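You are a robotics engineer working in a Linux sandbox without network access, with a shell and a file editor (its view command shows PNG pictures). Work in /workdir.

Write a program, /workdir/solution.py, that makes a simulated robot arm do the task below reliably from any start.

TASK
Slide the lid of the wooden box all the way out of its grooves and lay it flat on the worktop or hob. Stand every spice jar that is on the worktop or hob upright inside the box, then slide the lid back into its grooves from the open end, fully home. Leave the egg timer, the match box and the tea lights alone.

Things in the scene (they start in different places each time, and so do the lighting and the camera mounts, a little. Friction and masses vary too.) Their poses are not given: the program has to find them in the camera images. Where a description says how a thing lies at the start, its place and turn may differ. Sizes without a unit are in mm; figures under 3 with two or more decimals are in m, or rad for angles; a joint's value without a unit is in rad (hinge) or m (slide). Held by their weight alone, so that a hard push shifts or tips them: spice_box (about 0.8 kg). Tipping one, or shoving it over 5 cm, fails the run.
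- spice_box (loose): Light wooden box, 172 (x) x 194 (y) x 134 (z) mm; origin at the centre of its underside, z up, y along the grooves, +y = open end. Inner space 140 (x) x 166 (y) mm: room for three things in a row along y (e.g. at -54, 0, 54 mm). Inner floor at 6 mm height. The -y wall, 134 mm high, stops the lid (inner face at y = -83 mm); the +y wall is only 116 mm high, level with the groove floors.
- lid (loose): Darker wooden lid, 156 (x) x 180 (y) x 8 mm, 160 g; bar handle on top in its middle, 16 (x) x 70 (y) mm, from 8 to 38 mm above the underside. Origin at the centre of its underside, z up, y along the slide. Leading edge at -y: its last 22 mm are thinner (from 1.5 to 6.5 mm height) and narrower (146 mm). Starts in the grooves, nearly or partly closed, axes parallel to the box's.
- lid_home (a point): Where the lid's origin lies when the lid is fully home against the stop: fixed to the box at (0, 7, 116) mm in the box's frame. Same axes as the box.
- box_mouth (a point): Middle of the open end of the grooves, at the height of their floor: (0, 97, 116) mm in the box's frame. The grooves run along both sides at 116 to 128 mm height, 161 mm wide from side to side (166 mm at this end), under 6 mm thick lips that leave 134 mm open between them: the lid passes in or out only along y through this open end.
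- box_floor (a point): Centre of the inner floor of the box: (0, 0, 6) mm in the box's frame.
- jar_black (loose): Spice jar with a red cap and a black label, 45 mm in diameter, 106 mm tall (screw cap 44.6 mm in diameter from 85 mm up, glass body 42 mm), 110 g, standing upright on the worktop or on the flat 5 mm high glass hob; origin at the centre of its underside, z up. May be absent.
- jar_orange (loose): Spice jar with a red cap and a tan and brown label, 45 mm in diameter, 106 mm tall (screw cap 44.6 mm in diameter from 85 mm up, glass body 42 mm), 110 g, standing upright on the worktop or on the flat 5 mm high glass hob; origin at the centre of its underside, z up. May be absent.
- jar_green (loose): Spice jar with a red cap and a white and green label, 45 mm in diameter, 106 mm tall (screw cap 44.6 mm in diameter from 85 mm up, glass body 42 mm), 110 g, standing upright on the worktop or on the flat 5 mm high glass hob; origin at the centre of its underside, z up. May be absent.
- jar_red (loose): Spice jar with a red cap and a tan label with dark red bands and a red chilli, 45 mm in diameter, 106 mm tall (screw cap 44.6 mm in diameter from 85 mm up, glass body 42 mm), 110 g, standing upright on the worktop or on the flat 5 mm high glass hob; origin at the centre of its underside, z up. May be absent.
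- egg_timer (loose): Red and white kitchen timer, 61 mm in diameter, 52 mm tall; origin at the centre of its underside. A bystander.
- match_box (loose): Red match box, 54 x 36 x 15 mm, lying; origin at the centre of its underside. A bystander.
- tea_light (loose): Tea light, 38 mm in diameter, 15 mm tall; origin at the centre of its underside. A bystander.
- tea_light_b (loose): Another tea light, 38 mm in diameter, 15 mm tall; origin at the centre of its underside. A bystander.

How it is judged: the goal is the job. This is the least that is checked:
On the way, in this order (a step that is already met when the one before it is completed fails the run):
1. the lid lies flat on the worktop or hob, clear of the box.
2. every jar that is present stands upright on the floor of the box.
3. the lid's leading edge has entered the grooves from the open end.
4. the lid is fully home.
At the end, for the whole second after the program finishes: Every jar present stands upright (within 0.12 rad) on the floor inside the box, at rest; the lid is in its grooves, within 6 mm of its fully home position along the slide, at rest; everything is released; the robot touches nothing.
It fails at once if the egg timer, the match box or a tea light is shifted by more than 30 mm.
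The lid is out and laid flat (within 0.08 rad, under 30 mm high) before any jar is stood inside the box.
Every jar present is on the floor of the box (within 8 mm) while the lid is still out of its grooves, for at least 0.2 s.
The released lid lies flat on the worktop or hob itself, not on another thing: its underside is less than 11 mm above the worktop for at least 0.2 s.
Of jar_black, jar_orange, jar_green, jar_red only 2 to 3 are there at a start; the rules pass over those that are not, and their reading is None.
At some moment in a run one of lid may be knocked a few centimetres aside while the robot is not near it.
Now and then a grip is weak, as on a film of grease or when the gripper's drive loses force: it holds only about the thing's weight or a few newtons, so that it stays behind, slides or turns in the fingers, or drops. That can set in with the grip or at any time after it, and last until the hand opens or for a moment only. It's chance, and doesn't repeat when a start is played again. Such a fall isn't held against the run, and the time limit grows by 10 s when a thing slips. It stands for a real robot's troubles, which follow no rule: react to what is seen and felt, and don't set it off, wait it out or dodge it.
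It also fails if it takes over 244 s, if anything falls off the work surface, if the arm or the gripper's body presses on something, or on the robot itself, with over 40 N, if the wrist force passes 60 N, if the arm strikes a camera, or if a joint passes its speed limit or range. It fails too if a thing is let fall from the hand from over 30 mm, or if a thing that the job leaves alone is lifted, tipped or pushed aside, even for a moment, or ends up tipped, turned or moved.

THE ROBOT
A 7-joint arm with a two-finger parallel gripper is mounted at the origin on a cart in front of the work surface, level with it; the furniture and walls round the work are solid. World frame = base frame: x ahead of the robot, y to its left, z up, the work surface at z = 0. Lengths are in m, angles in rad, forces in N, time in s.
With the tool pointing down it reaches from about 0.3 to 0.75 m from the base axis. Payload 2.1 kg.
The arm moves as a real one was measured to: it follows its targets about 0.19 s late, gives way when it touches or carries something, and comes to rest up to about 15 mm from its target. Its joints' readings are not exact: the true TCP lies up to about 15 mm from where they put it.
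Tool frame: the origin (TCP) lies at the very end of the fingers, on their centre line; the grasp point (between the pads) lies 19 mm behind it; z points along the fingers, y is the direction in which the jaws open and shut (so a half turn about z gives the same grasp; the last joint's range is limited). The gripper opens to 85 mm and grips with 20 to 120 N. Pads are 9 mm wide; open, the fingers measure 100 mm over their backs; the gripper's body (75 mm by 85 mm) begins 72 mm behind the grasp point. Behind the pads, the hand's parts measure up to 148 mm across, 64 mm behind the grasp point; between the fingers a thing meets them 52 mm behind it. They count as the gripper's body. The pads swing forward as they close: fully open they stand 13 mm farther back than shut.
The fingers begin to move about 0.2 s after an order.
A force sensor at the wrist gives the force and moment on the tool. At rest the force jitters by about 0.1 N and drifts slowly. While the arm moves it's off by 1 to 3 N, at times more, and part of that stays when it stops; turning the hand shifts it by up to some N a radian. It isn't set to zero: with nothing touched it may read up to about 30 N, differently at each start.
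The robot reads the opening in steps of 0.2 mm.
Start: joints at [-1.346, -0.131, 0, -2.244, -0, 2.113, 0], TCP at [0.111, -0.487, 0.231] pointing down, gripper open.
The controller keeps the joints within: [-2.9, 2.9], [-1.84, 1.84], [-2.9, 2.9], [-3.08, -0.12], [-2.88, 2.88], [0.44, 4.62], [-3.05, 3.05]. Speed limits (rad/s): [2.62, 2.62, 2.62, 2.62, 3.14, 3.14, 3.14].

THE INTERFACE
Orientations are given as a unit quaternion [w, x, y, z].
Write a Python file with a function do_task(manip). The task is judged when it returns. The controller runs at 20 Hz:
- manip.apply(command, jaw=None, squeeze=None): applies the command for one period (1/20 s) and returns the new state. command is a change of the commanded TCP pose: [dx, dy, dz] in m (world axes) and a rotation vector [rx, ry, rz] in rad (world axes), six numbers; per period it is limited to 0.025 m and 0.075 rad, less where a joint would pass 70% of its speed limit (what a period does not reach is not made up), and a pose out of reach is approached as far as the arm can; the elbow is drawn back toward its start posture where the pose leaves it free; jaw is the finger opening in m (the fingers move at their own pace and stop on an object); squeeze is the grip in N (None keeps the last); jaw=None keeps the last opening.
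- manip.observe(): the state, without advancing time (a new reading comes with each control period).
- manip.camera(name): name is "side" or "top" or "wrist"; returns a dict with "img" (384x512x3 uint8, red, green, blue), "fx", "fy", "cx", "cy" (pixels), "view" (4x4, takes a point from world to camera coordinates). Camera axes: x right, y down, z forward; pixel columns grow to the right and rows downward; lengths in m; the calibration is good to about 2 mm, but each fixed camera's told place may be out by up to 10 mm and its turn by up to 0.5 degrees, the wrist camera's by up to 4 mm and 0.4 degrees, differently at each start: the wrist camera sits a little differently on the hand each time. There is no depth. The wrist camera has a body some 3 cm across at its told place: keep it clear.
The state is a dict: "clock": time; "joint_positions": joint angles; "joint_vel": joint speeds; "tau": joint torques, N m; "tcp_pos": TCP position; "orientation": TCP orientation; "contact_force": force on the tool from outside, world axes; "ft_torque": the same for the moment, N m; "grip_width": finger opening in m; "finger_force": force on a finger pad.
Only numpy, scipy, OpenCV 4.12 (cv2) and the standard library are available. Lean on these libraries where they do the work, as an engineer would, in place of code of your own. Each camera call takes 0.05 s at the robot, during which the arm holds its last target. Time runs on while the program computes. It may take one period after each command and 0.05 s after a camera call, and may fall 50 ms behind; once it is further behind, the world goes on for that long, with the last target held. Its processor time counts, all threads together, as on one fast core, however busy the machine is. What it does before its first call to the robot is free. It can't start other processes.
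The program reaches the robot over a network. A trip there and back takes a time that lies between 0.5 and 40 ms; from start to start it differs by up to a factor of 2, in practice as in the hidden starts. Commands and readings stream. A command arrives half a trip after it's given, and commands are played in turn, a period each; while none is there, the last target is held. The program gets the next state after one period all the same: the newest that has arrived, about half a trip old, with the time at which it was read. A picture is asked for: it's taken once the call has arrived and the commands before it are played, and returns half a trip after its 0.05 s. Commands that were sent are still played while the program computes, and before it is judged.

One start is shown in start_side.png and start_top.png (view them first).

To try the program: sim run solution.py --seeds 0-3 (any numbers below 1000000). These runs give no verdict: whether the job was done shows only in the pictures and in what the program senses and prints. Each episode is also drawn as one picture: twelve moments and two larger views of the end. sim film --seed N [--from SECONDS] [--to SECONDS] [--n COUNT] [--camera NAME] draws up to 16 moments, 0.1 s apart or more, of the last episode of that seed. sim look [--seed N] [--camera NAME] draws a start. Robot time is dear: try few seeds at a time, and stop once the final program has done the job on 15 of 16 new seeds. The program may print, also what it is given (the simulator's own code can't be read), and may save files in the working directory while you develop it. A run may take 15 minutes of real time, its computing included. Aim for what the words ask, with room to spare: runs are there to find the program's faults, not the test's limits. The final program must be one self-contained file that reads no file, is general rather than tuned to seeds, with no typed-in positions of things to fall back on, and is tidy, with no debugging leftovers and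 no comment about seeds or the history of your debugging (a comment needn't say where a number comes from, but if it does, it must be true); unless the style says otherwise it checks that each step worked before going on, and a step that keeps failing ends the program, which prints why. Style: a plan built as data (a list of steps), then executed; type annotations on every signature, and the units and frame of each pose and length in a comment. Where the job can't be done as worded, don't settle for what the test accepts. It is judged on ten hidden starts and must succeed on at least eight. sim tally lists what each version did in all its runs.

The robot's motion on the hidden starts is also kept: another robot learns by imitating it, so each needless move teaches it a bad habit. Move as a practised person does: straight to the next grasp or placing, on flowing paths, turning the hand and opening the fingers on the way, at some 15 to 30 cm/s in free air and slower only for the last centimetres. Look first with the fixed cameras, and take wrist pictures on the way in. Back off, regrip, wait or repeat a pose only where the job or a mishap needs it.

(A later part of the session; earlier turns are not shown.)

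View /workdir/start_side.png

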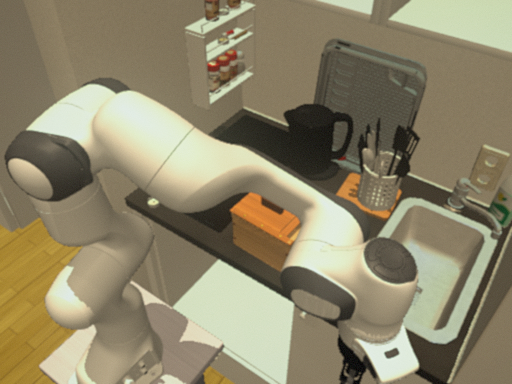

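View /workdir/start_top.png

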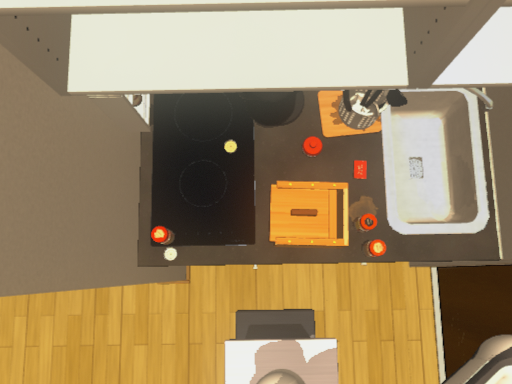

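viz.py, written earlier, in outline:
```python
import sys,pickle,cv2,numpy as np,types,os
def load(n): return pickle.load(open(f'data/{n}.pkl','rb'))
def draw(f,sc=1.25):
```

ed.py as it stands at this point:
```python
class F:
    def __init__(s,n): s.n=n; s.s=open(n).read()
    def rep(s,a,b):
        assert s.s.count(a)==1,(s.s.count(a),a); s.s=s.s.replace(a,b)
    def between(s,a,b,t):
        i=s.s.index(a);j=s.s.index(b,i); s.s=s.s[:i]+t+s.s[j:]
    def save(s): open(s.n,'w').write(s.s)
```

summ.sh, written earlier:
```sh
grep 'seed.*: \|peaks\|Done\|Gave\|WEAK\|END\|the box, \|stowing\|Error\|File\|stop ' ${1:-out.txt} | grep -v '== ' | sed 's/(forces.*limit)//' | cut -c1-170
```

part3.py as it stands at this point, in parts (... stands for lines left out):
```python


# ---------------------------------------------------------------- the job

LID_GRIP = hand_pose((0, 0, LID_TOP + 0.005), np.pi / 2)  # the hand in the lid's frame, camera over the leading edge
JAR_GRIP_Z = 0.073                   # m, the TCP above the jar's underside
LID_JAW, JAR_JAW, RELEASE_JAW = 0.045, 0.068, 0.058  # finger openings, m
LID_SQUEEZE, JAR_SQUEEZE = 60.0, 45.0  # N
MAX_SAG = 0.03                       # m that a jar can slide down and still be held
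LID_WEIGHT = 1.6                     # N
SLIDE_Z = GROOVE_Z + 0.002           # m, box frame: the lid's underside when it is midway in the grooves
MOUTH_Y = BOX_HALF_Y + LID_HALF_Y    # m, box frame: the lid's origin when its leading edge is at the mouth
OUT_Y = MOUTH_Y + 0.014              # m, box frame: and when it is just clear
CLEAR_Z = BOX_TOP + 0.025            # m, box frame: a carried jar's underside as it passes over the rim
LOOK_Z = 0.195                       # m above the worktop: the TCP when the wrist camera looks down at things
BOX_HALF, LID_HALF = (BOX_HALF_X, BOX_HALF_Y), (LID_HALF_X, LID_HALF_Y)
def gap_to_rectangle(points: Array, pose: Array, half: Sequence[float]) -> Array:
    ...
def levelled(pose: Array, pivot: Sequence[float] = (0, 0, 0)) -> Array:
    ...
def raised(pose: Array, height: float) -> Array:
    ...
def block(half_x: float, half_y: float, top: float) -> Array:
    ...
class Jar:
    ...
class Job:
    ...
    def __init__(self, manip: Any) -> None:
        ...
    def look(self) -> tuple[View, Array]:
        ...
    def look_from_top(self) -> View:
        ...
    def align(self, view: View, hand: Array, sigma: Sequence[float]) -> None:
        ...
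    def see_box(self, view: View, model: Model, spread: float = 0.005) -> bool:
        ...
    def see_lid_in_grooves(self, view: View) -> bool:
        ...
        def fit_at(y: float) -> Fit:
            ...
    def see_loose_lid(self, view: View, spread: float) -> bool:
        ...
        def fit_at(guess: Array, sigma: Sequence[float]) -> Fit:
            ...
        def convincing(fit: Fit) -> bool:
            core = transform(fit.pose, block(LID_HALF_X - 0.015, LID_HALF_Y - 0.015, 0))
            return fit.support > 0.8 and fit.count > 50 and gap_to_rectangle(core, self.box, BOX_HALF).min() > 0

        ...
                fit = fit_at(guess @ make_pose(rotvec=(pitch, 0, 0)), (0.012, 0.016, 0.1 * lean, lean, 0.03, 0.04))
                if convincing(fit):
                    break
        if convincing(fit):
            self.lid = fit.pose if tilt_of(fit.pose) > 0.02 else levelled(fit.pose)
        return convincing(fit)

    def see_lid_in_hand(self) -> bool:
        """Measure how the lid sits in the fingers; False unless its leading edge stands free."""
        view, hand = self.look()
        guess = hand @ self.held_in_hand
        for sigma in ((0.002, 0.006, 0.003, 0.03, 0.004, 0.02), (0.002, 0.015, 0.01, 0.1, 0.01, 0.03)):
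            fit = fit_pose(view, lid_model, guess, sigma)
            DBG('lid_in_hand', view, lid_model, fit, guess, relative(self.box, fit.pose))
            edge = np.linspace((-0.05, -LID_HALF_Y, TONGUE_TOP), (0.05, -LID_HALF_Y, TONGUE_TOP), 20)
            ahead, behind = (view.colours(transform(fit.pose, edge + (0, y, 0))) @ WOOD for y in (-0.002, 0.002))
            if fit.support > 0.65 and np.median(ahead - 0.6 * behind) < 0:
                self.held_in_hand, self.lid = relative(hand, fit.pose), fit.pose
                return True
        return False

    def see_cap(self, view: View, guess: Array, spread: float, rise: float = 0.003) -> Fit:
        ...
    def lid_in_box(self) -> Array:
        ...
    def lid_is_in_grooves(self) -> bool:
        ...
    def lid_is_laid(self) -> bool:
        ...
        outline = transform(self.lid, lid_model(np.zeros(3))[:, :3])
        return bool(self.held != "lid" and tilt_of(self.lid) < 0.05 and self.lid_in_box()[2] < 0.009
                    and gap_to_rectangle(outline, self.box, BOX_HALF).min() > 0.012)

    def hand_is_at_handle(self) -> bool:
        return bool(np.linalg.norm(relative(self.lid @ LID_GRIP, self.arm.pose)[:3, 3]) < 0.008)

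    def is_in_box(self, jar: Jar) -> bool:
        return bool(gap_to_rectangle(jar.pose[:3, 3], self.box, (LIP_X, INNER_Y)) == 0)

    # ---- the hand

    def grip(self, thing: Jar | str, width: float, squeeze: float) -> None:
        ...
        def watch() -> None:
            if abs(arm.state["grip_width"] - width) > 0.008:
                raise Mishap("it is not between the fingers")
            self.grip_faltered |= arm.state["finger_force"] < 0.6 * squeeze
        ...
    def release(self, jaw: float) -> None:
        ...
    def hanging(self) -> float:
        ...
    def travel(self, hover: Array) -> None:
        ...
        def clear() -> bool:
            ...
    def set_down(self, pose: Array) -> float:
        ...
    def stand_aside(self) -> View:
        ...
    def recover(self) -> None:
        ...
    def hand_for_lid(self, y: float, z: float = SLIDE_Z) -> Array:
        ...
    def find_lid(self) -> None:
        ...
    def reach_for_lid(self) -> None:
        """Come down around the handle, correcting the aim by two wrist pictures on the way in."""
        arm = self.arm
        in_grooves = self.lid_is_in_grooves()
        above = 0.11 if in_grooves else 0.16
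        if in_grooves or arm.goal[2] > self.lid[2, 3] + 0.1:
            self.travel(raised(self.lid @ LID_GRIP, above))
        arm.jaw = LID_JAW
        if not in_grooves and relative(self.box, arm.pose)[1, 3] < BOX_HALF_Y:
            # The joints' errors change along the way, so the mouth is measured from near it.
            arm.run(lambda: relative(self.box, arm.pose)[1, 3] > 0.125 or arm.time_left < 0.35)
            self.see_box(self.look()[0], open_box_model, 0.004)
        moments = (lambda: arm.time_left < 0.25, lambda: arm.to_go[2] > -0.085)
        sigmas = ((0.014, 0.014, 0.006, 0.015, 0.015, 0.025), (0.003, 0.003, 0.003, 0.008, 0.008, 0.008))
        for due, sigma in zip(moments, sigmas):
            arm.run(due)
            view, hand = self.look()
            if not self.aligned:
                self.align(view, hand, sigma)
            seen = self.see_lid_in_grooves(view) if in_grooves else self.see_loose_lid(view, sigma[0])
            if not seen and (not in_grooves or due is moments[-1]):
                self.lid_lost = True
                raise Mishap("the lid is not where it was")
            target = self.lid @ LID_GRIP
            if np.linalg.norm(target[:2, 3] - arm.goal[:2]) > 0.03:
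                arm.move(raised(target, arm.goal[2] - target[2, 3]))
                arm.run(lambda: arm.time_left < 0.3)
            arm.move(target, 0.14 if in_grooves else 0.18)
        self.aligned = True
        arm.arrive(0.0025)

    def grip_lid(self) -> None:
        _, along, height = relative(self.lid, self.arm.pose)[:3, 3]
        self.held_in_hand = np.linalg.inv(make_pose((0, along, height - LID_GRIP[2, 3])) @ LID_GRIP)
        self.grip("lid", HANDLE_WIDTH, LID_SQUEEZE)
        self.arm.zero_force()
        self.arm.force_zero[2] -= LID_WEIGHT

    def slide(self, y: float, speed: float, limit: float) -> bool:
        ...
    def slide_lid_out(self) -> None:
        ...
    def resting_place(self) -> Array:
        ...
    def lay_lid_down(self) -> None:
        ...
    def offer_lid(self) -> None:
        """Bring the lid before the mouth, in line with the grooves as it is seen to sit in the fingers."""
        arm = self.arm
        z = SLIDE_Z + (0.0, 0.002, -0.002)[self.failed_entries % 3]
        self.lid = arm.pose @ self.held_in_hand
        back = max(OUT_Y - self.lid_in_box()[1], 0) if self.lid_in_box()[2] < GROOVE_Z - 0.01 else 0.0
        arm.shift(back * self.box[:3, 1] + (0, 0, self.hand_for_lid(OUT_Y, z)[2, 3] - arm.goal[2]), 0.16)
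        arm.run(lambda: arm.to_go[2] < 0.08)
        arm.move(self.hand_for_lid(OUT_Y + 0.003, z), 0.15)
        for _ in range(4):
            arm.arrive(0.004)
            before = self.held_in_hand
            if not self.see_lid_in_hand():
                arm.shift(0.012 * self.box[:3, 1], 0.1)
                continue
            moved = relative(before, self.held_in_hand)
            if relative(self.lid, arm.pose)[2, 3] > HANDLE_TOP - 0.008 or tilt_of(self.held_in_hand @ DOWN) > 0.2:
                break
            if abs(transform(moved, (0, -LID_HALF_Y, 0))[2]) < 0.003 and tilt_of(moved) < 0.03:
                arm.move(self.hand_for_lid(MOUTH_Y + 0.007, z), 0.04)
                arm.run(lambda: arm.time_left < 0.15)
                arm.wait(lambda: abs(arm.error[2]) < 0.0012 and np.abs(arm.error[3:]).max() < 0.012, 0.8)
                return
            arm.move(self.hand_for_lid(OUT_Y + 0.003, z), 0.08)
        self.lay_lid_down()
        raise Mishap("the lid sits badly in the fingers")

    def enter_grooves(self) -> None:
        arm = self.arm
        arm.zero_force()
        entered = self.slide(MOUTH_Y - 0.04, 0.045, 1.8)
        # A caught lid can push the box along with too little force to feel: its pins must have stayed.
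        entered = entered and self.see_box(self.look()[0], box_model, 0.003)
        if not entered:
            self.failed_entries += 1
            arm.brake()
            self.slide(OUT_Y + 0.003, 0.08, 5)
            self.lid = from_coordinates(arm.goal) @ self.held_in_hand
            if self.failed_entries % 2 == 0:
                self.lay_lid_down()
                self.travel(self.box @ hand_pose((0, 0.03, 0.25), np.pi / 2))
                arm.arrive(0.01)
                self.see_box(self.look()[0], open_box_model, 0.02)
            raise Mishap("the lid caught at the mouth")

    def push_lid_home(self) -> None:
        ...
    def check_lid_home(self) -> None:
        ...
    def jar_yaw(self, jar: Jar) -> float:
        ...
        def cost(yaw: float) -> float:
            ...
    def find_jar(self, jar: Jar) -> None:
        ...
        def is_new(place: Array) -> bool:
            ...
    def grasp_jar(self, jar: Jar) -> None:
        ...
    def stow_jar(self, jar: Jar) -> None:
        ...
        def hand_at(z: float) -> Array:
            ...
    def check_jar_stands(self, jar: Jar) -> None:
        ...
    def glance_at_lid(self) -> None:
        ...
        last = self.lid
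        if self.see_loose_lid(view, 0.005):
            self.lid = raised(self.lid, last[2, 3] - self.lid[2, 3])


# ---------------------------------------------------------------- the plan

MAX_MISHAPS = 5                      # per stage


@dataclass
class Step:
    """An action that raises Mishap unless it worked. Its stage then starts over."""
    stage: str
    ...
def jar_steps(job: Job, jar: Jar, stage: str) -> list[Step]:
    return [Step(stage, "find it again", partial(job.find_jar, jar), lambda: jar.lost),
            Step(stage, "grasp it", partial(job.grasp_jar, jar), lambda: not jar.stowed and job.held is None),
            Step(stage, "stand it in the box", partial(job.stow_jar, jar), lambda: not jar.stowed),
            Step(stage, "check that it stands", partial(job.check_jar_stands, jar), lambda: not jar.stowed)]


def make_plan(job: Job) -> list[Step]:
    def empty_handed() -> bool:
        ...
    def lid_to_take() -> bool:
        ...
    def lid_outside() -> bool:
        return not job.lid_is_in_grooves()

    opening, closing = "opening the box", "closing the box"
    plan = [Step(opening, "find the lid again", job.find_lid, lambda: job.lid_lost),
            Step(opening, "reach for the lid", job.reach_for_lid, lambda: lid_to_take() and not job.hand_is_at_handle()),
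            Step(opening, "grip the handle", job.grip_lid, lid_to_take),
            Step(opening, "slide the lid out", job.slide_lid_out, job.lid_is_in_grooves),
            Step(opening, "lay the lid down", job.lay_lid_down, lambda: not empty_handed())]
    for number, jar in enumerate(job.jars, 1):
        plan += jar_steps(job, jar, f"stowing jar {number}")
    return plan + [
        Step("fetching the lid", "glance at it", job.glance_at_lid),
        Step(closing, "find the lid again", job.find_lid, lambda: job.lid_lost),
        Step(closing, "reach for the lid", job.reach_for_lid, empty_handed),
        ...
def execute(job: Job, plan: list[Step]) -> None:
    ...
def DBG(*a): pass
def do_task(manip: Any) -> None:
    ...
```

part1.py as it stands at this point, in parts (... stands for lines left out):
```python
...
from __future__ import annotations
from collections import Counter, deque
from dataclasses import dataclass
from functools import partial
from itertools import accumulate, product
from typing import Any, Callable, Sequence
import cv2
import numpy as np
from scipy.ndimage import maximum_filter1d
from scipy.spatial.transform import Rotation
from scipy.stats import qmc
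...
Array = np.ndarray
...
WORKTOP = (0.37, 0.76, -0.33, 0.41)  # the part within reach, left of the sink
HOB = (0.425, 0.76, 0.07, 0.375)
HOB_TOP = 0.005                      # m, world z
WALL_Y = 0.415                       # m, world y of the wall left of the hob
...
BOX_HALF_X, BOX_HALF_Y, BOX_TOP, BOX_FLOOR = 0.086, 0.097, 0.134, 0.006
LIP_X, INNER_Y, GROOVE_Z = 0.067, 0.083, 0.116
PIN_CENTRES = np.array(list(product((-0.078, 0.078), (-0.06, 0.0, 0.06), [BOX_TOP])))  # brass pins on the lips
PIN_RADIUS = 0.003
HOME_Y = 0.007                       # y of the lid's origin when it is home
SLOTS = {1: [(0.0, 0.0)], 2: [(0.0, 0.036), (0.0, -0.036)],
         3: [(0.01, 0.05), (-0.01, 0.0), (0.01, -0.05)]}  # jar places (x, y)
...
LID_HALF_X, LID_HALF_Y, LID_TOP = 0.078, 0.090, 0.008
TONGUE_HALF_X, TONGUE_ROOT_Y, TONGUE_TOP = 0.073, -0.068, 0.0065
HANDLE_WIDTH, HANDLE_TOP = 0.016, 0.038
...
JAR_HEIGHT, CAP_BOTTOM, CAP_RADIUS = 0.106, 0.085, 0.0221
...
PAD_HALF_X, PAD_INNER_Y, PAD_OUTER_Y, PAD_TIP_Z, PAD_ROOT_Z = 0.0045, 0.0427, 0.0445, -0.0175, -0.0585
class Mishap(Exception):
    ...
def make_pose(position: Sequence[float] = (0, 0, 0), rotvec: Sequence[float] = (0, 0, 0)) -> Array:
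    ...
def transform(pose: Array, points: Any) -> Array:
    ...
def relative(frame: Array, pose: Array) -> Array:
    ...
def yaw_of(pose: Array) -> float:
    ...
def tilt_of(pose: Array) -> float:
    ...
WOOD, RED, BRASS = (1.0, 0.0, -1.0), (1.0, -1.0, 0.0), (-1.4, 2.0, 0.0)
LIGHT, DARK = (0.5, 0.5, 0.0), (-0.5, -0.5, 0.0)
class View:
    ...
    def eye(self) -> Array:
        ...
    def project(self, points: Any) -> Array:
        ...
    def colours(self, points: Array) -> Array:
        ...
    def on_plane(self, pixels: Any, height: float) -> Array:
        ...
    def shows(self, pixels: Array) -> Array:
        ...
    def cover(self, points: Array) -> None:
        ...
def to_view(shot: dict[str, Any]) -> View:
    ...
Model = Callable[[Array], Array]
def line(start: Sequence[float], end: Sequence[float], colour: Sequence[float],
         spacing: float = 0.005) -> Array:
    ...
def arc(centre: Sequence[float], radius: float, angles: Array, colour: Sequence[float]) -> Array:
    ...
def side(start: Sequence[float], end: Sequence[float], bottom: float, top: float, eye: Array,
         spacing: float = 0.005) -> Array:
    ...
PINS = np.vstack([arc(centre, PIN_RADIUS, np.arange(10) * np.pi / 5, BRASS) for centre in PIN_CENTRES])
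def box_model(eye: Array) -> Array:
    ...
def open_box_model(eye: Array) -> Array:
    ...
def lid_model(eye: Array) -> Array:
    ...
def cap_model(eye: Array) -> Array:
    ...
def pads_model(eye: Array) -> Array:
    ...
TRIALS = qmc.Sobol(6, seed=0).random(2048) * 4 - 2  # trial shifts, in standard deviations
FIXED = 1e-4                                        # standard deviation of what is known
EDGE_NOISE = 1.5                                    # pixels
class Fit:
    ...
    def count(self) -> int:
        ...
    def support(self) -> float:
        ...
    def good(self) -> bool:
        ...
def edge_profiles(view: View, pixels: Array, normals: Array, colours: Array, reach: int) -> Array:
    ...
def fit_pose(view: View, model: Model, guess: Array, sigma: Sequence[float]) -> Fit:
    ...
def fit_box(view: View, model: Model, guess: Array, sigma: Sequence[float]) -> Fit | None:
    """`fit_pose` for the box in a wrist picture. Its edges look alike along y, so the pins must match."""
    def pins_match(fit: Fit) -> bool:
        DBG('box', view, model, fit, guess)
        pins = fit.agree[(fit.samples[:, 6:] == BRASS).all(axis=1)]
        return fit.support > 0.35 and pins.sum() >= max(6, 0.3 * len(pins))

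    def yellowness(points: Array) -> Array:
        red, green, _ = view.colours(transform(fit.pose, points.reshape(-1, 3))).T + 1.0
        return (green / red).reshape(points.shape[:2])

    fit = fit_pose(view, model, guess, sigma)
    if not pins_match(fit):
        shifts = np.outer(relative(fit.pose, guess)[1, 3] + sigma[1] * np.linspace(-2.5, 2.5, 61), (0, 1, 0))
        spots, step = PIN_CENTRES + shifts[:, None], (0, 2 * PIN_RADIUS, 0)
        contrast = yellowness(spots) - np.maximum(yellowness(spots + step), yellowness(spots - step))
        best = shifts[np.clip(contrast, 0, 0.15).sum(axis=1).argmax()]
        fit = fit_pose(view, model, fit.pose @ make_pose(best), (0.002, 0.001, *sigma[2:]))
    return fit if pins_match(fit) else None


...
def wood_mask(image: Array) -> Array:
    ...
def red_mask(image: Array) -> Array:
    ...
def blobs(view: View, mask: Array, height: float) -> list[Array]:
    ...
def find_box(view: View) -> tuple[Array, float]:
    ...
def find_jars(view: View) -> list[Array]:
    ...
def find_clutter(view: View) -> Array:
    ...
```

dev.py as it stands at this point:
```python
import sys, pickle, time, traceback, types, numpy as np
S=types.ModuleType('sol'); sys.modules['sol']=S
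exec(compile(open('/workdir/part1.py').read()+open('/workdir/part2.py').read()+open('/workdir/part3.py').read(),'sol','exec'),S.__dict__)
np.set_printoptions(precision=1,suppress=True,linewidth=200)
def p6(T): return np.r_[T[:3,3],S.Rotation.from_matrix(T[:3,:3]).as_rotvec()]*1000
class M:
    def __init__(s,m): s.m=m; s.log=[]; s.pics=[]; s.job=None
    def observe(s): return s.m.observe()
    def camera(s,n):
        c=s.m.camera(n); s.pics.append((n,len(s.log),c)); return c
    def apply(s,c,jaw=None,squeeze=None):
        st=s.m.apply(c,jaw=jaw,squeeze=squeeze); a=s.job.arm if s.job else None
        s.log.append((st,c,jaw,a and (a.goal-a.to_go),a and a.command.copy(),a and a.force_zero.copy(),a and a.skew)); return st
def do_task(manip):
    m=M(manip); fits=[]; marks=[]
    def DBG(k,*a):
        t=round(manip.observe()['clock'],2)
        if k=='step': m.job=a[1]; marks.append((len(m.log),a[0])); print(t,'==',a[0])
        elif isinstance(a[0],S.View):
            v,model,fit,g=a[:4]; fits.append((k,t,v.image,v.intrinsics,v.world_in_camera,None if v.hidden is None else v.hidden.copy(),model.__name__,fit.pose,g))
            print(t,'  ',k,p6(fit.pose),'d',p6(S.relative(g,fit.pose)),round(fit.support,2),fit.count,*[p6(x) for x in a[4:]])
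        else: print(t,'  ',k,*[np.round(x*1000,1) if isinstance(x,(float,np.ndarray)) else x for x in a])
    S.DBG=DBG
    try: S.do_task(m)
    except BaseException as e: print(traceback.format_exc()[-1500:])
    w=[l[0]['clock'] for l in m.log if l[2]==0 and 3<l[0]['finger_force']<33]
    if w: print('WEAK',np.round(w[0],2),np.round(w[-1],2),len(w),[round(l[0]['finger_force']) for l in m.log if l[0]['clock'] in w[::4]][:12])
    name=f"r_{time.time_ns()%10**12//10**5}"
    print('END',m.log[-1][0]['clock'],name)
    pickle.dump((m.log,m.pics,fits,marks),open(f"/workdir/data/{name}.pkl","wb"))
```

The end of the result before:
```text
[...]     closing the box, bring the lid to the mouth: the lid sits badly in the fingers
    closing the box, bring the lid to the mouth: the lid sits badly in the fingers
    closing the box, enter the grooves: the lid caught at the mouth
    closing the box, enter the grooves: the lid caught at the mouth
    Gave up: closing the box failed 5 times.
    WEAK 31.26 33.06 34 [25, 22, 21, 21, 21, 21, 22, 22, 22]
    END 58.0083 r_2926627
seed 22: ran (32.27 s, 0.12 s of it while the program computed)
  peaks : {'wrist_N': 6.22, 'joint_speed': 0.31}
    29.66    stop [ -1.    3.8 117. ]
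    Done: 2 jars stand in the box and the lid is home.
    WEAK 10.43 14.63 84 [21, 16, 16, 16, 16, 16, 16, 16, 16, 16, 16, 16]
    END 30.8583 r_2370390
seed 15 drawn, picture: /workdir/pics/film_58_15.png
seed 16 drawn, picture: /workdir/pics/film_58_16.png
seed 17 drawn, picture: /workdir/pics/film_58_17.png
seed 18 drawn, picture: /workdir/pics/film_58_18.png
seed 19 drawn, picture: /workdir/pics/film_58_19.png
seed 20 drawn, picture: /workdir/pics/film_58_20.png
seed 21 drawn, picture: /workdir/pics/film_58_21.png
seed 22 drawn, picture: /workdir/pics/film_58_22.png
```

```bash
cd /workdir; sed -n '/^seed 21:/,/^seed 22:/p' out.txt | sed -n '/glance/,$p' | cut -c1-170; sed -n '/^seed 19:/,/^seed 20:/p' out.txt | sed -n '/bring the lid/,$p' | cut -c1-170; python3 viz.py r_2244877 l 26.8 29 2;  python3 - <<'E'
from viz import *
A=load('r_2926627')[2]
B=[x for x in A if x[1]>31 and x[0]=='lid_in_hand']
sheet([draw(x) for x in B[::max(1,len(B)//11)]][:12])
E
```

View /workdir/pics/v.png

```text
    27.89 == glance at it
    27.95    lid [ 573.   124.2   10.2    1.4   -1.8 -172.4] d [ 1.  -1.5  0.5  1.6 -1.7 -8.1] 1.0 163
    27.95 == reach for the lid
    28.95    box [ 561.9  -95.3    5.2   -0.7   -0.3 -168.8] d [ 2.9  4.2 -0.1 -0.7 -0.4  1.9] 0.99 97
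    28.95    box [ 561.9  -95.3    5.2   -0.7   -0.3 -168.8] d [ 2.9  4.2 -0.1 -0.7 -0.4  1.9] 0.99 97
    29.25    lid [ 575.1  123.1    9.9   -1.3   -1.8 -171. ] d [ 2.3 -0.7  0.3 -1.1 -1.9  1.5] 1.0 131
    29.91    lid [ 574.9  124.5   10.     2.3   -1.8 -168.8] d [-0.5  1.4  0.   2.5 -1.6  2.1] 1.0 120
    30.56 == grip the handle
    31.06 == bring the lid to the mouth
    32.16    lid_in_hand [ 597.5  105.7  119.7  -44.3   -8.1 -172.6] d [ -0.4  -1.1  -2.1 -42.4   0.1   1.2] 0.99 92 [  1.4 204.1 114.5 -43.4 -11.8  -3.8]
    32.51    lid_in_hand [ 595.1  107.6  119.2  -49.8   12.1 -167.3] d [ -0.   -1.2  -1.7 -45.4   0.    0.2] 1.0 93 [ -1.2 205.6 114.  -50.6   7.9   1.5]
    32.86    lid_in_hand [ 595.7  105.4  121.3  -51.2   19.2 -167.7] d [  0.   -1.4  -1.6 -47.2   0.2  -1.2] 1.0 95 [ -0.3 203.5 116.1 -52.6  14.8   1.1]
    33.22    lid_in_hand [ 595.8  105.4  122.4  -47.    13.1 -166.4] d [ -0.   -1.5  -1.6 -45.1   0.1   0.3] 1.0 97 [ -0.2 203.5 117.2 -47.9   9.1   2.4]
    33.22    park [  31.3  572.1  126.  -166.7]
    34.72    touch -0.3
    closing the box, bring the lid to the mouth: the lid sits badly in the fingers
    35.07 == reach for the lid
    35.22    lid [ 578.1  149.7    9.5    0.8   -2.5 -163.3] d [ 2.3 24.7 -0.7  1.  -2.4  3.4] 0.88 74
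    35.27    lid [ 578.1  149.7    9.4    1.1   -2.3 -163. ] d [-0.   0.  -0.   1.3 -2.2  0.2] 0.88 74
    36.47 == grip the handle
    36.97 == bring the lid to the mouth
    38.07    lid_in_hand [ 595.9  103.3  124.4   11.7   -5.9 -169.8] d [ 0.  -5.3  0.3  9.2  0.  -0.8] 0.89 81 [  0.3 201.4 119.2  12.1  -4.9  -1. ]
    38.07    lid_in_hand [ 595.9  103.3  124.3   10.8   -5.8 -169.8] d [ 0.  -5.3  0.2  8.4  0.  -0.8] 0.89 81 [  0.3 201.5 119.1  11.2  -4.9  -1. ]
    38.62    lid_in_hand [ 595.3  110.   124.4    9.9    1.  -158.6] d [ 0.  -5.3  0.3  8.3 -0.  -0.7] 0.88 80 [ -1.4 207.9 119.2   9.7   1.8  10.2]
    38.62    lid_in_hand [ 595.3  110.   124.4    9.6    1.  -158.7] d [ 0.  -5.3  0.2  8.  -0.  -0.7] 0.88 80 [ -1.4 207.9 119.2   9.4   1.8  10.1]
    38.98    lid_in_hand [ 598.4  123.5  123.4   12.4    0.5 -164.8] d [ 0.  -5.3  0.3  9.2  0.  -0.7] 0.88 80 [ -0.7 221.8 118.2  12.2   1.6   4.1]
    38.98    lid_in_hand [ 598.4  123.5  123.4   11.7    0.7 -164.8] d [ 0.  -5.3  0.2  8.5  0.1 -0.8] 0.88 80 [ -0.6 221.8 118.2  11.5   1.6   4. ]
    39.33    lid_in_hand [ 600.9  136.   123.5   12.     0.  -168.5] d [ 0.  -5.3  0.3  9.2  0.  -0.7] 0.88 80 [ -0.3 234.5 118.3  12.    1.1   0.3]
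    39.33    lid_in_hand [ 600.9  136.   123.5   11.1    0.2 -168.6] d [ 0.  -5.3  0.2  8.3  0.1 -0.8] 0.88 80 [ -0.3 234.5 118.3  11.    1.1   0.3]
    39.33    park [   7.8  572.1  156.  -164. ]
    40.83    touch -0.4
    closing the box, bring the lid to the mouth: the lid sits badly in the fingers
    41.17 == reach for the lid
    41.33    lid [ 571.5  152.2    9.7    4.2   -1.  -164.4] d [ 1.8 -4.7 -0.5  4.3 -0.6 -1.1] 0.89 79
    41.38    lid [ 571.5  152.2    9.7    4.6   -0.6 -164.4] d [-0.  -0.  -0.   4.6 -0.2 -0. ] 0.89 79
    41.68 == grip the handle
    42.18 == bring the lid to the mouth
    43.28    lid_in_hand [ 595.8  103.7  122.7    0.8   -7.3 -185.7] d [-0.1 -0.2 -0.6  5.2  0.  -6.2] 0.88 81 [  0.  201.8 117.5   1.4  -7.2 -16.9]
    43.28    lid_in_hand [ 595.8  103.7  122.7    1.6   -7.  -185.7] d [-0.1 -0.2 -0.6  5.9  0.4 -6.3] 0.88 81 [  0.1 201.8 117.5   2.2  -6.9 -16.9]
    43.78    lid_in_hand [ 596.2  114.5  123.6    3.6    0.1 -167.8] d [-0.2 -0.2 -0.6  5.6  0.  -6.4] 0.88 81 [ -1.4 212.6 118.4   3.6   0.4   1. ]
    43.78    lid_in_hand [ 596.2  114.5  123.6    4.1    0.4 -167.9] d [-0.1 -0.2 -0.7  6.1  0.4 -6.4] 0.88 81 [ -1.4 212.6 118.4   4.1   0.7   0.9]
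    44.14    lid_in_hand [ 599.6  127.9  122.6    7.     0.1 -167.1] d [-0.1 -0.2 -0.6  5.7  0.  -6.3] 0.89 82 [ -0.3 226.4 117.4   6.9   0.7   1.8]
    44.14    lid_in_hand [ 599.6  127.9  122.6    7.4    0.4 -167.1] d [-0.1 -0.2 -0.6  6.1  0.4 -6.4] 0.89 82 [ -0.2 226.4 117.4   7.3   1.    1.7]
    44.49    lid_in_hand [ 601.8  140.8  122.6    8.4   -0.  -171.9] d [-0.2 -0.2 -0.6  6.   0.  -6.3] 0.88 81 [ -0.2 239.4 117.4   8.3   0.7  -3.1]
    44.49    lid_in_hand [ 601.9  140.8  122.6    8.9    0.3 -171.9] d [-0.1 -0.2 -0.6  6.4  0.4 -6.4] 0.88 81 [ -0.2 239.4 117.4   8.8   1.1  -3.1]
    44.49    park [   1.5  572.1  151.  -163.6]
    46.04    touch 0.6
    closing the box, bring the lid to the mouth: the lid sits badly in the fingers
    46.39 == reach for the lid
    46.54    lid [ 573.2  152.3    9.7    4.8   -1.3 -172.7] d [ 1.7  0.1 -0.5  4.9 -0.9 -8.3] 0.89 81
    46.59    lid [ 573.2  152.3    9.7    5.1   -0.9 -172.7] d [ 0.   0.  -0.   5.2 -0.4 -0. ] 0.89 81
    46.89 == grip the handle
    47.39 == bring the lid to the mouth
    48.5    lid_in_hand [ 597.   105.8  121.    41.2  -12.  -183.8] d [-0.4  2.2 -1.1 48.6 -0.  -1.9] 0.88 81 [  0.9 204.1 115.8  42.   -8.5 -15. ]
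    48.5    lid_in_hand [ 593.    84.1  120.    49.3  -13.3 -185.8] d [ -0.4 -19.8  -2.3  56.8  -0.6  -3.9] 1.0 89 [  0.6 182.  114.8  50.2  -9.1 -17. ]
    49.35    lid_in_hand [ 596.1  109.2  121.7   -0.5    3.  -158.5] d [ 0.1 -0.4  0.  -3.1 -0.   4.1] 1.0 83 [ -0.5 207.2 116.5  -0.8   2.9  10.3]
    50.1 == enter the grooves
    51.3    box [ 564.7  -95.7    4.9   -0.    -0.2 -169.7] d [ 2.9 -0.  -0.3 -0.  -0.2 -0.8] 0.67 12
    51.3    box [ 563.4 -103.1    4.9   -0.    -0.2 -169.7] d [ 2.9 -7.5 -0.3 -0.  -0.2 -0.8] 0.0 0
    closing the box, enter the grooves: the lid caught at the mouth
    52.1 == bring the lid to the mouth
    52.45    lid_in_hand [ 597.2  107.3  123.2    4.3   -6.4 -165.4] d [-0.  -0.   0.  -0.3  0.  -0.2] 0.99 66 [  0.9 205.6 118.    4.8  -6.    3.4]
    53.4 == enter the grooves
    54.3    park [  29.8  572.1  126.  -171.6]
    55.8    touch 0.7
    57.71    box [ 559.5 -108.9    5.7   -0.9   -0.5 -163. ] d [  0.  -13.8   0.5  -0.9  -0.5   5.8] 0.91 188
    57.71    box [ 559.5 -108.9    5.7   -0.9   -0.5 -163. ] d [  0.  -13.8   0.5  -0.9  -0.5   5.8] 0.91 188
    closing the box, enter the grooves: the lid caught at the mouth
    Gave up: closing the box failed 5 times.
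    WEAK 31.26 33.06 34 [25, 22, 21, 21, 21, 21, 22, 22, 22]
    END 58.0083 r_2926627
seed 22: ran (32.27 s, 0.12 s of it while the program computed)
    25.28 == bring the lid to the mouth
    26.48    lid_in_hand [ 586.6  117.8  123.7    9.8   -6.4 -165.5] d [-0.  -1.1  0.2 16.  -0.   2.8] 1.0 92 [  2.6 203.6 119.2  10.3  -5.6  -3.9]
    26.68 == enter the grooves
    closing the box, enter the grooves: the lid caught at the mouth
    28.28 == bring the lid to the mouth
    28.64    lid_in_hand [ 583.9  119.6  118.1  -30.8   -0.5 -165.4] d [ -0.   -0.3  -5.7 -35.   -0.1  -7.8] 1.0 94 [ -0.3 205.  113.6 -30.6  -3.   -3.8]
    29.39    lid_in_hand [ 587.9  117.6  124.3   -9.    -0.6 -166.8] d [ 0.  -0.1 -0.1 -2.4  0.  -0.6] 1.0 94 [  3.9 203.6 119.8  -8.9  -1.3  -5.2]
    29.64 == enter the grooves
    30.84    box [ 550.   -91.2    3.9    0.2   -0.3 -159.1] d [ 0.  -8.6 -0.6  0.2 -0.2  2.5] 1.0 40
    30.84    box [ 550.   -91.2    3.9    0.2   -0.3 -159.1] d [ 0.  -8.6 -0.6  0.2 -0.2  2.5] 1.0 40
    30.84 == push the lid home
    32.69    stop [ -0.4   4.9 121. ]
    33.04 == check that it is home
    33.94    box [ 546.   -94.7    5.1    0.3   -0.4 -163.9] d [-3.3 -4.   1.2  0.4 -0.3 -4.8] 0.95 172
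    33.94    box [ 546.   -94.7    5.1    0.3   -0.4 -163.9] d [-3.3 -4.   1.2  0.4 -0.3 -4.8] 0.95 172
    33.94    lid [ 547.3  -86.7  121.1   -0.    -0.  -163.9] d [ 0.  -0.9 -0.  -0.  -0.   0. ] 0.9 19 [  0.    8.1 116.   -0.   -0.    0. ]
    Done: 2 jars stand in the box and the lid is home.
    WEAK 27.33 27.38 2 [31]
    END 33.8917 r_2244877
seed 20: ran (31.57 s)
26.83 [ 577  110  134   -9    8 1402] e [-5  3 -2  7  6 -4] F [ 0.   0.4 -0.4] w 13.6 ff 59
26.93 [ 578  106  134  -10    8 1403] e [-3  5 -2  6  6 -3] F [ 0.1  0.4 -0.2] w 13.6 ff 59
27.03 [ 579  102  134  -11    8 1404] e [-2  4 -1  5  6 -2] F [ 0.1 -0.5 -0.2] w 13.6 ff 59
27.13 [ 579   97  135  -12    8 1404] e [-1  4 -1  4  6 -2] F [-0.   0.  -0.5] w 13.6 ff 59
27.23 [ 579   92  135  -13    9 1404] e [ 0  3 -1  3  6 -2] F [ 0.4 -0.2  0.2] w 13.6 ff 59
27.33 [ 578   87  136  -13    9 1404] e [ 0  3  0  3  6 -2] F [-0.6  0.3 -0.1] w 14.8 ff 31
27.43 [ 578   83  136  -14   10 1405] e [ 0  3  0  2  7 -2] F [0.8 0.7 0.1] w 12.9 ff 64
27.53 [ 577   78  137  -15   10 1405] e [ 0  3  1  1  8 -1] F [ 0.4 -0.  -0.4] w 12.9 ff 64
27.63 [ 576   75  137  -14    8 1408] e [0 5 1 2 5 1] F [ 0.7  2.  -0.7] w 12.9 ff 64
27.73 [ 576   74  137  -14    6 1409] e [ 0 -3  0  1 -2  1] F [ 0.2  0.6 -0.4] w 12.9 ff 64
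27.83 [ 576   75  137  -13    5 1411] e [-2 -7  0  1 -2  3] F [ 0.  -0.9 -0.1] w 12.9 ff 64
27.93 [ 576   81  138  -12    4 1415] e [-3 -9  1  2 -4  7] F [ 0.7 -0.9 -0.1] w 12.9 ff 64
28.03 [ 576   89  139  -11    1 1418] e [-4 -9  2  3 -7 10] F [ 0.2 -0.6 -0.2] w 12.9 ff 64
28.13 [ 577   98  139   -9   -2 1418] e [ -4  -8   2   5 -10  10] F [ 0.4 -0.6 -0.1] w 12.9 ff 64
28.23 [ 579  107  139   -8   -3 1418] e [ -4  -6   2   6 -11  10] F [-0.8 -0.  -0.8] w 12.9 ff 64
28.33 [ 580  116  139   -8   -2 1416] e [ -3  -3   2   7 -10   9] F [ 0.1  0.1 -0.3] w 12.9 ff 64
28.43 [ 581  120  138   -9   -1 1415] e [-2  0  1  6 -6  8] F [ 0.1  0.5 -0.3] w 12.9 ff 64
28.53 [ 583  120  137  -11   -1 1412] e [-1  1  0  5 -3  6] F [ 0.6 -0.5 -0.5] w 12.9 ff 64
28.69 [ 585  120  137  -13    1 1408] e [ 0  1 -2  0 -2  1] F [ 0.1 -0.3 -0.3] w 12.9 ff 64
28.79 [ 585  120  138  -14    1 1407] e [  1   1  -4 -20   2  -4] F [-0.3 -0.3 -0.7] w 12.9 ff 64
28.89 [ 586  120  139   -3    0 1407] e [  2   2  -4 -21   3  -7] F [0.1 0.9 0.3] w 12.9 ff 64
28.99 [ 587  119  140    5    0 1406] e [  3   0  -3 -14   3  -8] F [ 0.8 -0.5 -0.2] w 12.9 ff 64
```

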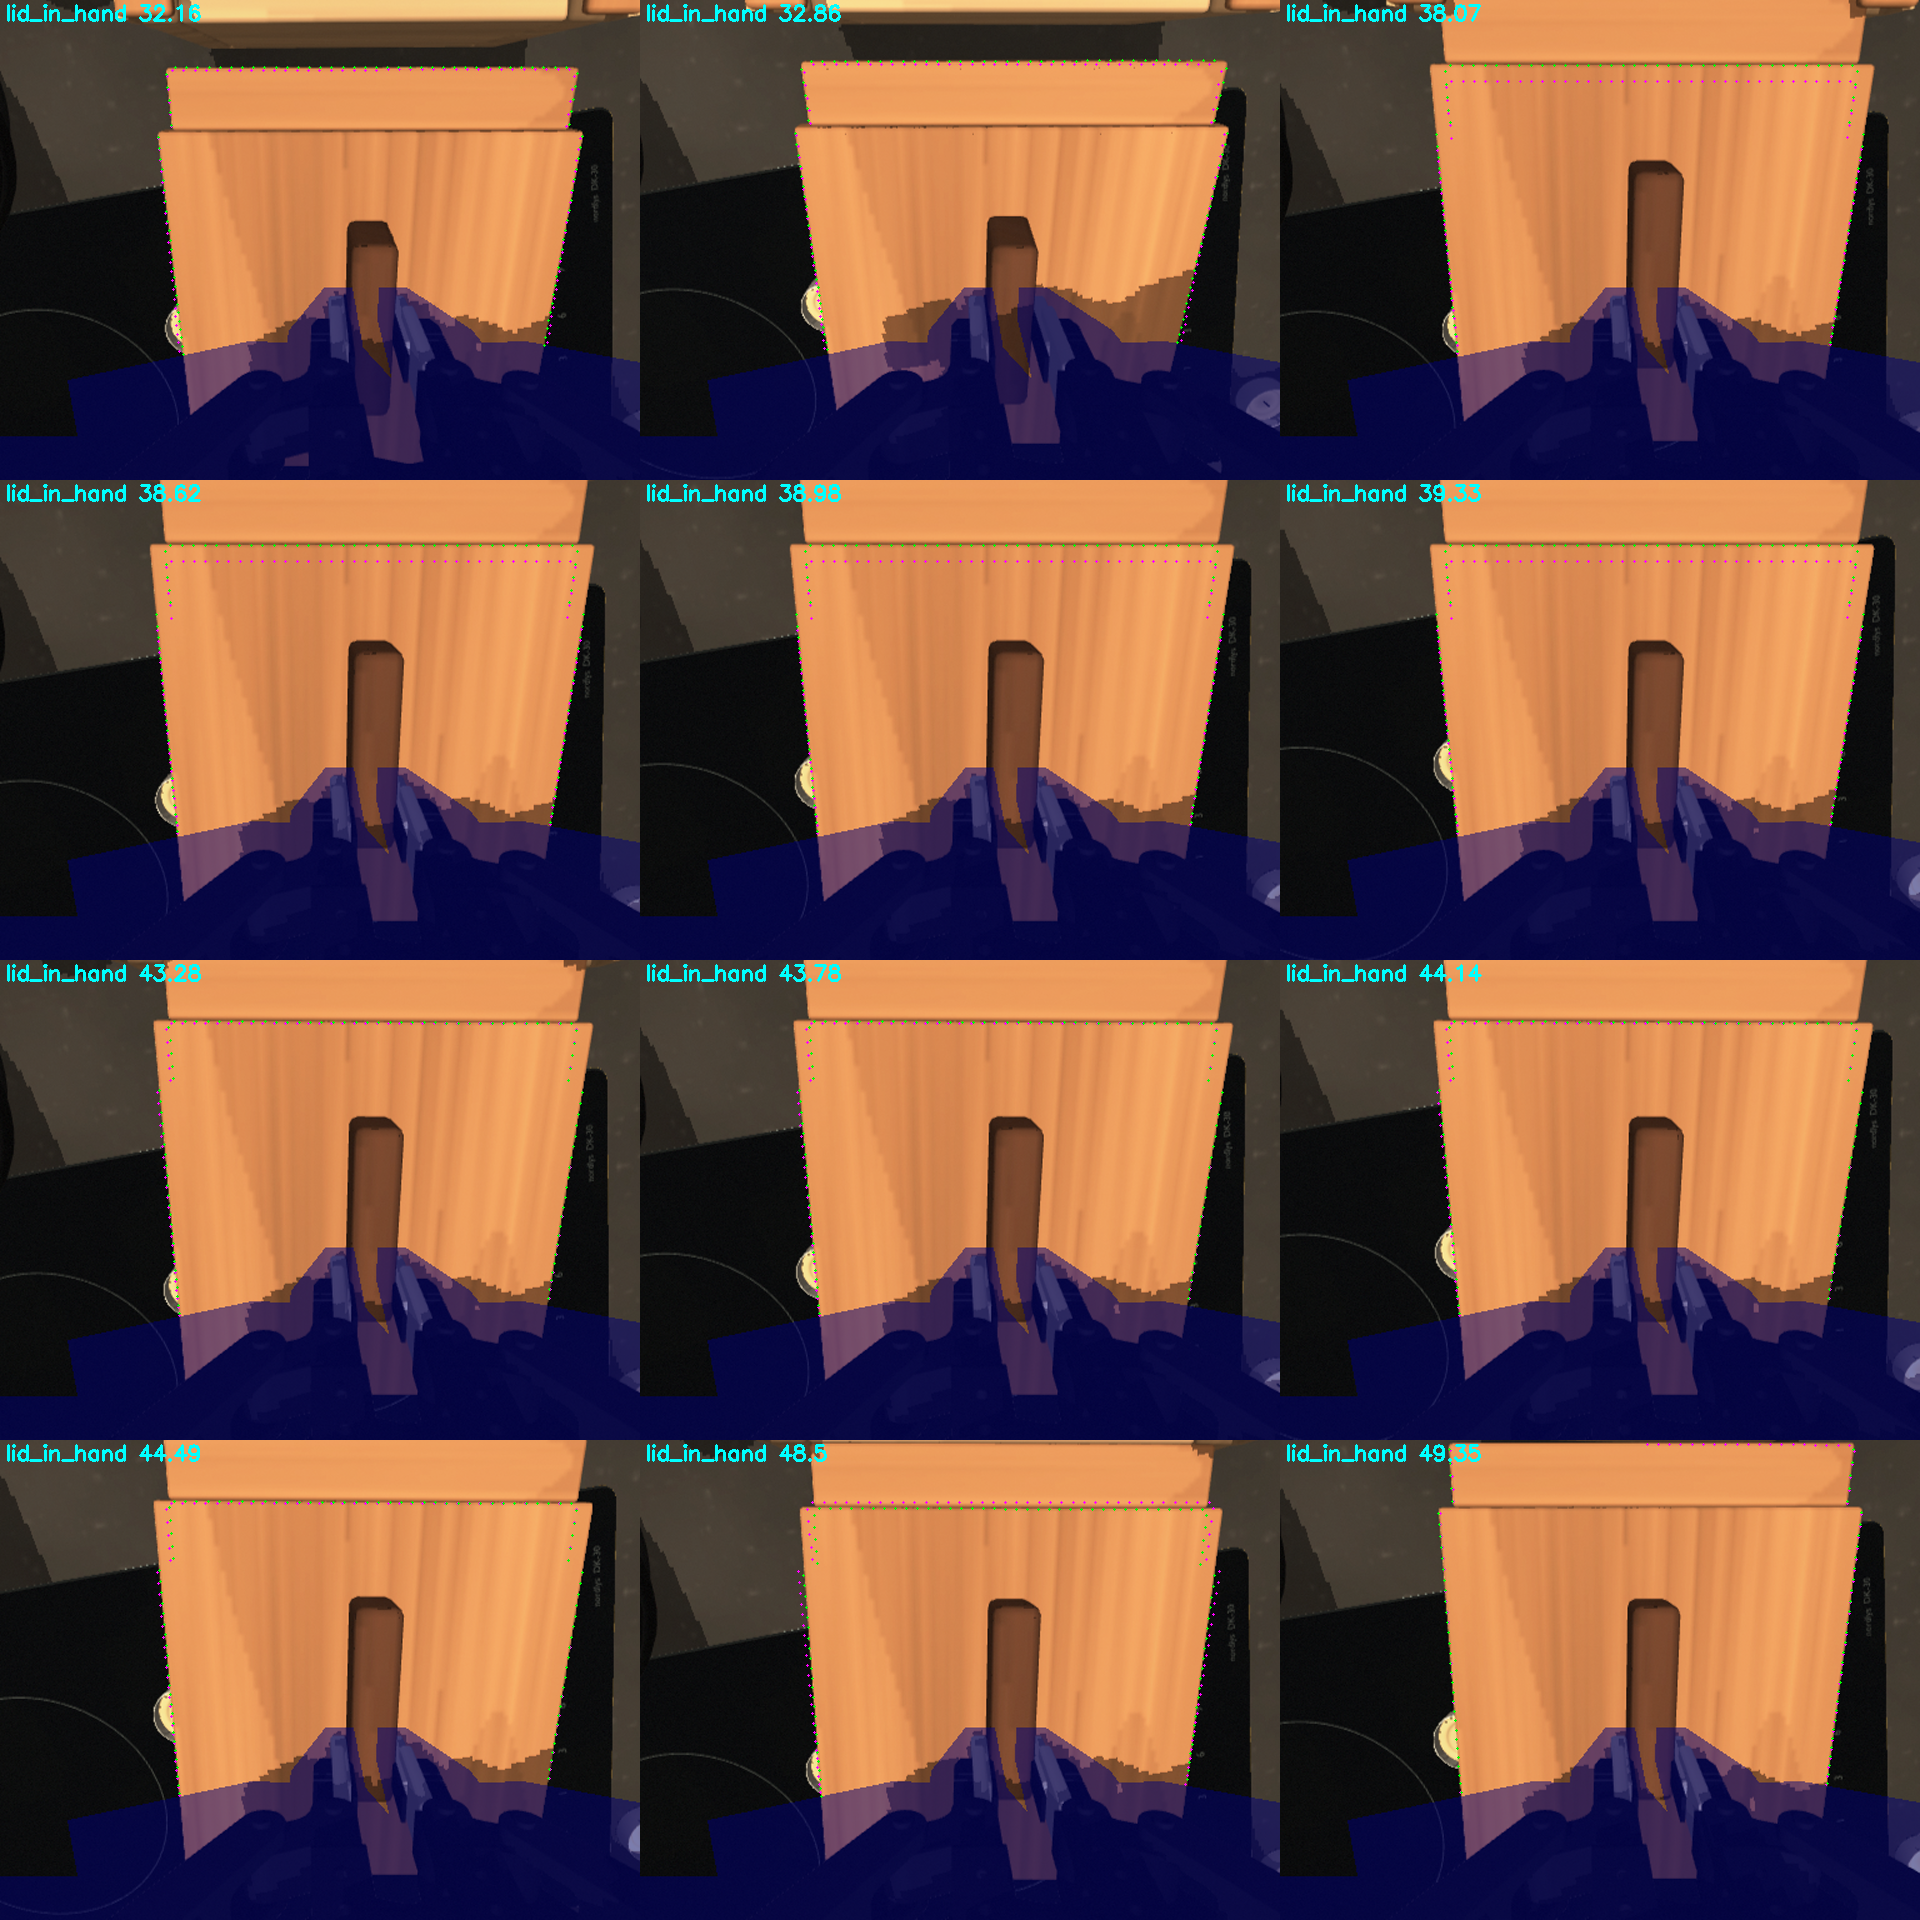

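```bash
cd /workdir; python3 - <<'E'
from ed import F
f=F('part1.py')
f.rep("    def pins_match(fit: Fit) -> bool:\n        DBG('box', view, model, fit, guess)\n","    def pins_match(fit: Fit) -> bool:\n")
f.rep("    return fit if pins_match(fit) else None\n",'''    DBG('box', view, model, fit, guess)
    return fit if pins_match(fit) else None


def lid_goes_on(view: View, lid: Array) -> bool:
    """Whether wood shows ahead of the leading edge of a lid with that world pose (m).

    It does when the fit has taken the line at the tongue's root for that edge.
    """
    edge = np.linspace((-0.05, -LID_HALF_Y, TONGUE_TOP), (0.05, -LID_HALF_Y, TONGUE_TOP), 20)
    ahead, behind = (transform(lid, edge + (0, y, 0)) for y in (-0.003, 0.003))
    excess = (view.colours(ahead) - 0.6 * view.colours(behind)) @ WOOD
    return bool(np.sum(view.shows(view.project(ahead)) & (excess > 0)) > 10)
''')
f.save()
f=F('part3.py')
f.rep("LID_GRIP = hand_pose((0, 0, LID_TOP + 0.005), np.pi / 2)  # the hand in the lid's frame, camera over the leading edge","# The hand in the lid's frame, m: over its centre of mass, with the camera over the leading edge.\nLID_GRIP = hand_pose((0, 0.003, LID_TOP + 0.005), np.pi / 2)")
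f.rep("make_pose((0, along, height - LID_GRIP[2, 3])) @ LID_GRIP","hand_pose((0, along, height), np.pi / 2)")
f.between("            edge = np.linspace","                self.held_in_hand, self.lid =","            if fit.support > 0.65 and not lid_goes_on(view, fit.pose):\n")
f.rep("return fit.support > 0.8 and fit.count > 50 and gap_to_rectangle(core, self.box, BOX_HALF).min() > 0","return (fit.support > 0.8 and fit.count > 50 and not lid_goes_on(view, fit.pose)\n                    and gap_to_rectangle(core, self.box, BOX_HALF).min() > 0)")
f.rep('''        above = 0.11 if in_grooves else 0.16
        if in_grooves or arm.goal[2] > self.lid[2, 3] + 0.1:
            self.travel(raised(self.lid @ LID_GRIP, above))
''','''        self.travel(raised(self.lid @ LID_GRIP, 0.11 if in_grooves else 0.16))
''')
f.rep("job.reach_for_lid, empty_handed)","job.reach_for_lid, lambda: empty_handed() and not job.hand_is_at_handle())")
f.rep('''            self.grip_faltered |= arm.state["finger_force"] < 0.6 * squeeze''','''            self.grip_faltered |= self.grip_is_weak()''')
f.rep("    def is_in_box(",'''    def grip_is_weak(self) -> bool:
        return bool(self.arm.state["finger_force"] < 0.6 * self.arm.squeeze)

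    def is_in_box(''')
f.rep('''        arm.move(self.hand_for_lid(OUT_Y + 0.003, z), 0.15)
        for _ in range(4):
            arm.arrive(0.004)
''','''        arm.move(self.hand_for_lid(OUT_Y + 0.003, z), 0.15)
        for _ in range(4):
            if arm.run(self.grip_is_weak):  # the lid would swing freely
                arm.brake()
                break
            arm.arrive(0.004)
''')
f.rep('''        entered = entered and self.see_box(self.look()[0], box_model, 0.003)
''','''        before = self.box
        entered = (entered and self.see_box(self.look()[0], box_model, 0.008)
                   and relative(before, self.box)[1, 3] > -0.018)
''')
f.rep("MAX_MISHAPS = 5 ","MAX_MISHAPS = 6 ")
f.save()
f=F('dev.py')
f.rep("        st=s.m.apply(c,jaw=jaw","""        if s.inject and s.job and s.inject(s): jaw=.07; s.fake=6; s.inject=None; print(s.log[-1][0]['clock'],'INJECT',s.job.arm.pose[:3,3]*1000)
        elif s.fake>0: s.fake-=1; jaw=.07
        st=s.m.apply(c,jaw=jaw""")
f.rep("s.job=None\n","s.job=None; s.inject=INJECT; s.fake=0; s.step=None\n")
f.rep("m.job=a[1];","m.job=a[1]; m.step=a[0];")
f.rep("class M:","INJECT=None\nclass M:")
f.save()
E
cat > inj.py <<'E'
exec(open('/workdir/dev.py').read())
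_y=np.random.default_rng().uniform(0.06,0.22)
def INJECT(s):
    j=s.job
    return s.step=='stand it in the box' and j.arm.pose[2,3]>0.2 and abs(S.relative(j.box,j.arm.pose)[1,3])<_y
E
sim run inj.py --seeds 23-26 > out.txt; sh summ.sh; grep INJECT out.txt
```

```text
seed 23: ran (26.87 s)
  peaks : {'wrist_N': 5.11, 'joint_speed': 0.38}
    stowing jar 1, stand it in the box: it is not between the fingers
    stowing jar 1, find it again: the jar no longer stands on the worktop
    stowing jar 1, find it again: the jar no longer stands on the worktop
    stowing jar 1, find it again: the jar no longer stands on the worktop
    stowing jar 1, find it again: the jar no longer stands on the worktop
    stowing jar 1, find it again: the jar no longer stands on the worktop
    Gave up: stowing jar 1 failed 6 times.
    END 25.5667 r_4353551
seed 24: ran (67.66 s, 0.12 s of it while the program computed)
  peaks : {'wrist_N': 50.79, 'joint_speed': 0.4}
    stowing jar 1, stand it in the box: it is not between the fingers
    stowing jar 1, stand it in the box: it is not between the fingers
    closing the box, bring the lid to the mouth: it is not between the fingers
    closing the box, enter the grooves: the lid caught at the mouth
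    closing the box, enter the grooves: the lid caught at the mouth
    closing the box, enter the grooves: the lid caught at the mouth
    64.99    stop [ -1.6   3.6 118.3]
    Done: 3 jars stand in the box and the lid is home.
    WEAK 16.82 42.77 12 [22, 24, 19]
    END 66.1917 r_5325423
seed 25: ran (42.93 s, 0.06 s of it while the program computed)
  peaks : {'wrist_N': 8.24, 'joint_speed': 0.24}
    stowing jar 1, stand it in the box: it is not between the fingers
    40.38    stop [ -1.8   5.  119. ]
    Done: 3 jars stand in the box and the lid is home.
    END 41.575 r_4775558
seed 26: ran (27.74 s, 0.05 s of it while the program computed)
  peaks : {'wrist_N': 4.74, 'joint_speed': 0.38}
    stowing jar 1, stand it in the box: it is not between the fingers
    stowing jar 1, find it again: the jar no longer stands on the worktop
    stowing jar 1, find it again: the jar no longer stands on the worktop
    stowing jar 1, find it again: the jar no longer stands on the worktop
    stowing jar 1, find it again: the jar no longer stands on the worktop
    stowing jar 1, find it again: the jar no longer stands on the worktop
    Gave up: stowing jar 1 failed 6 times.
    END 26.4417 r_4421276
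seed 23 drawn, picture: /workdir/pics/film_62_23.png
seed 24 drawn, picture: /workdir/pics/film_62_24.png
seed 25 drawn, picture: /workdir/pics/film_62_25.png
seed 26 drawn, picture: /workdir/pics/film_62_26.png
    11.725 INJECT [504.7  72.8 235.4]
    11.9667 INJECT [503.1   2.2 237.7]
    12.075 INJECT [547.   39.5 237.5]
    11.7167 INJECT [523.5  50.8 234.9]
```

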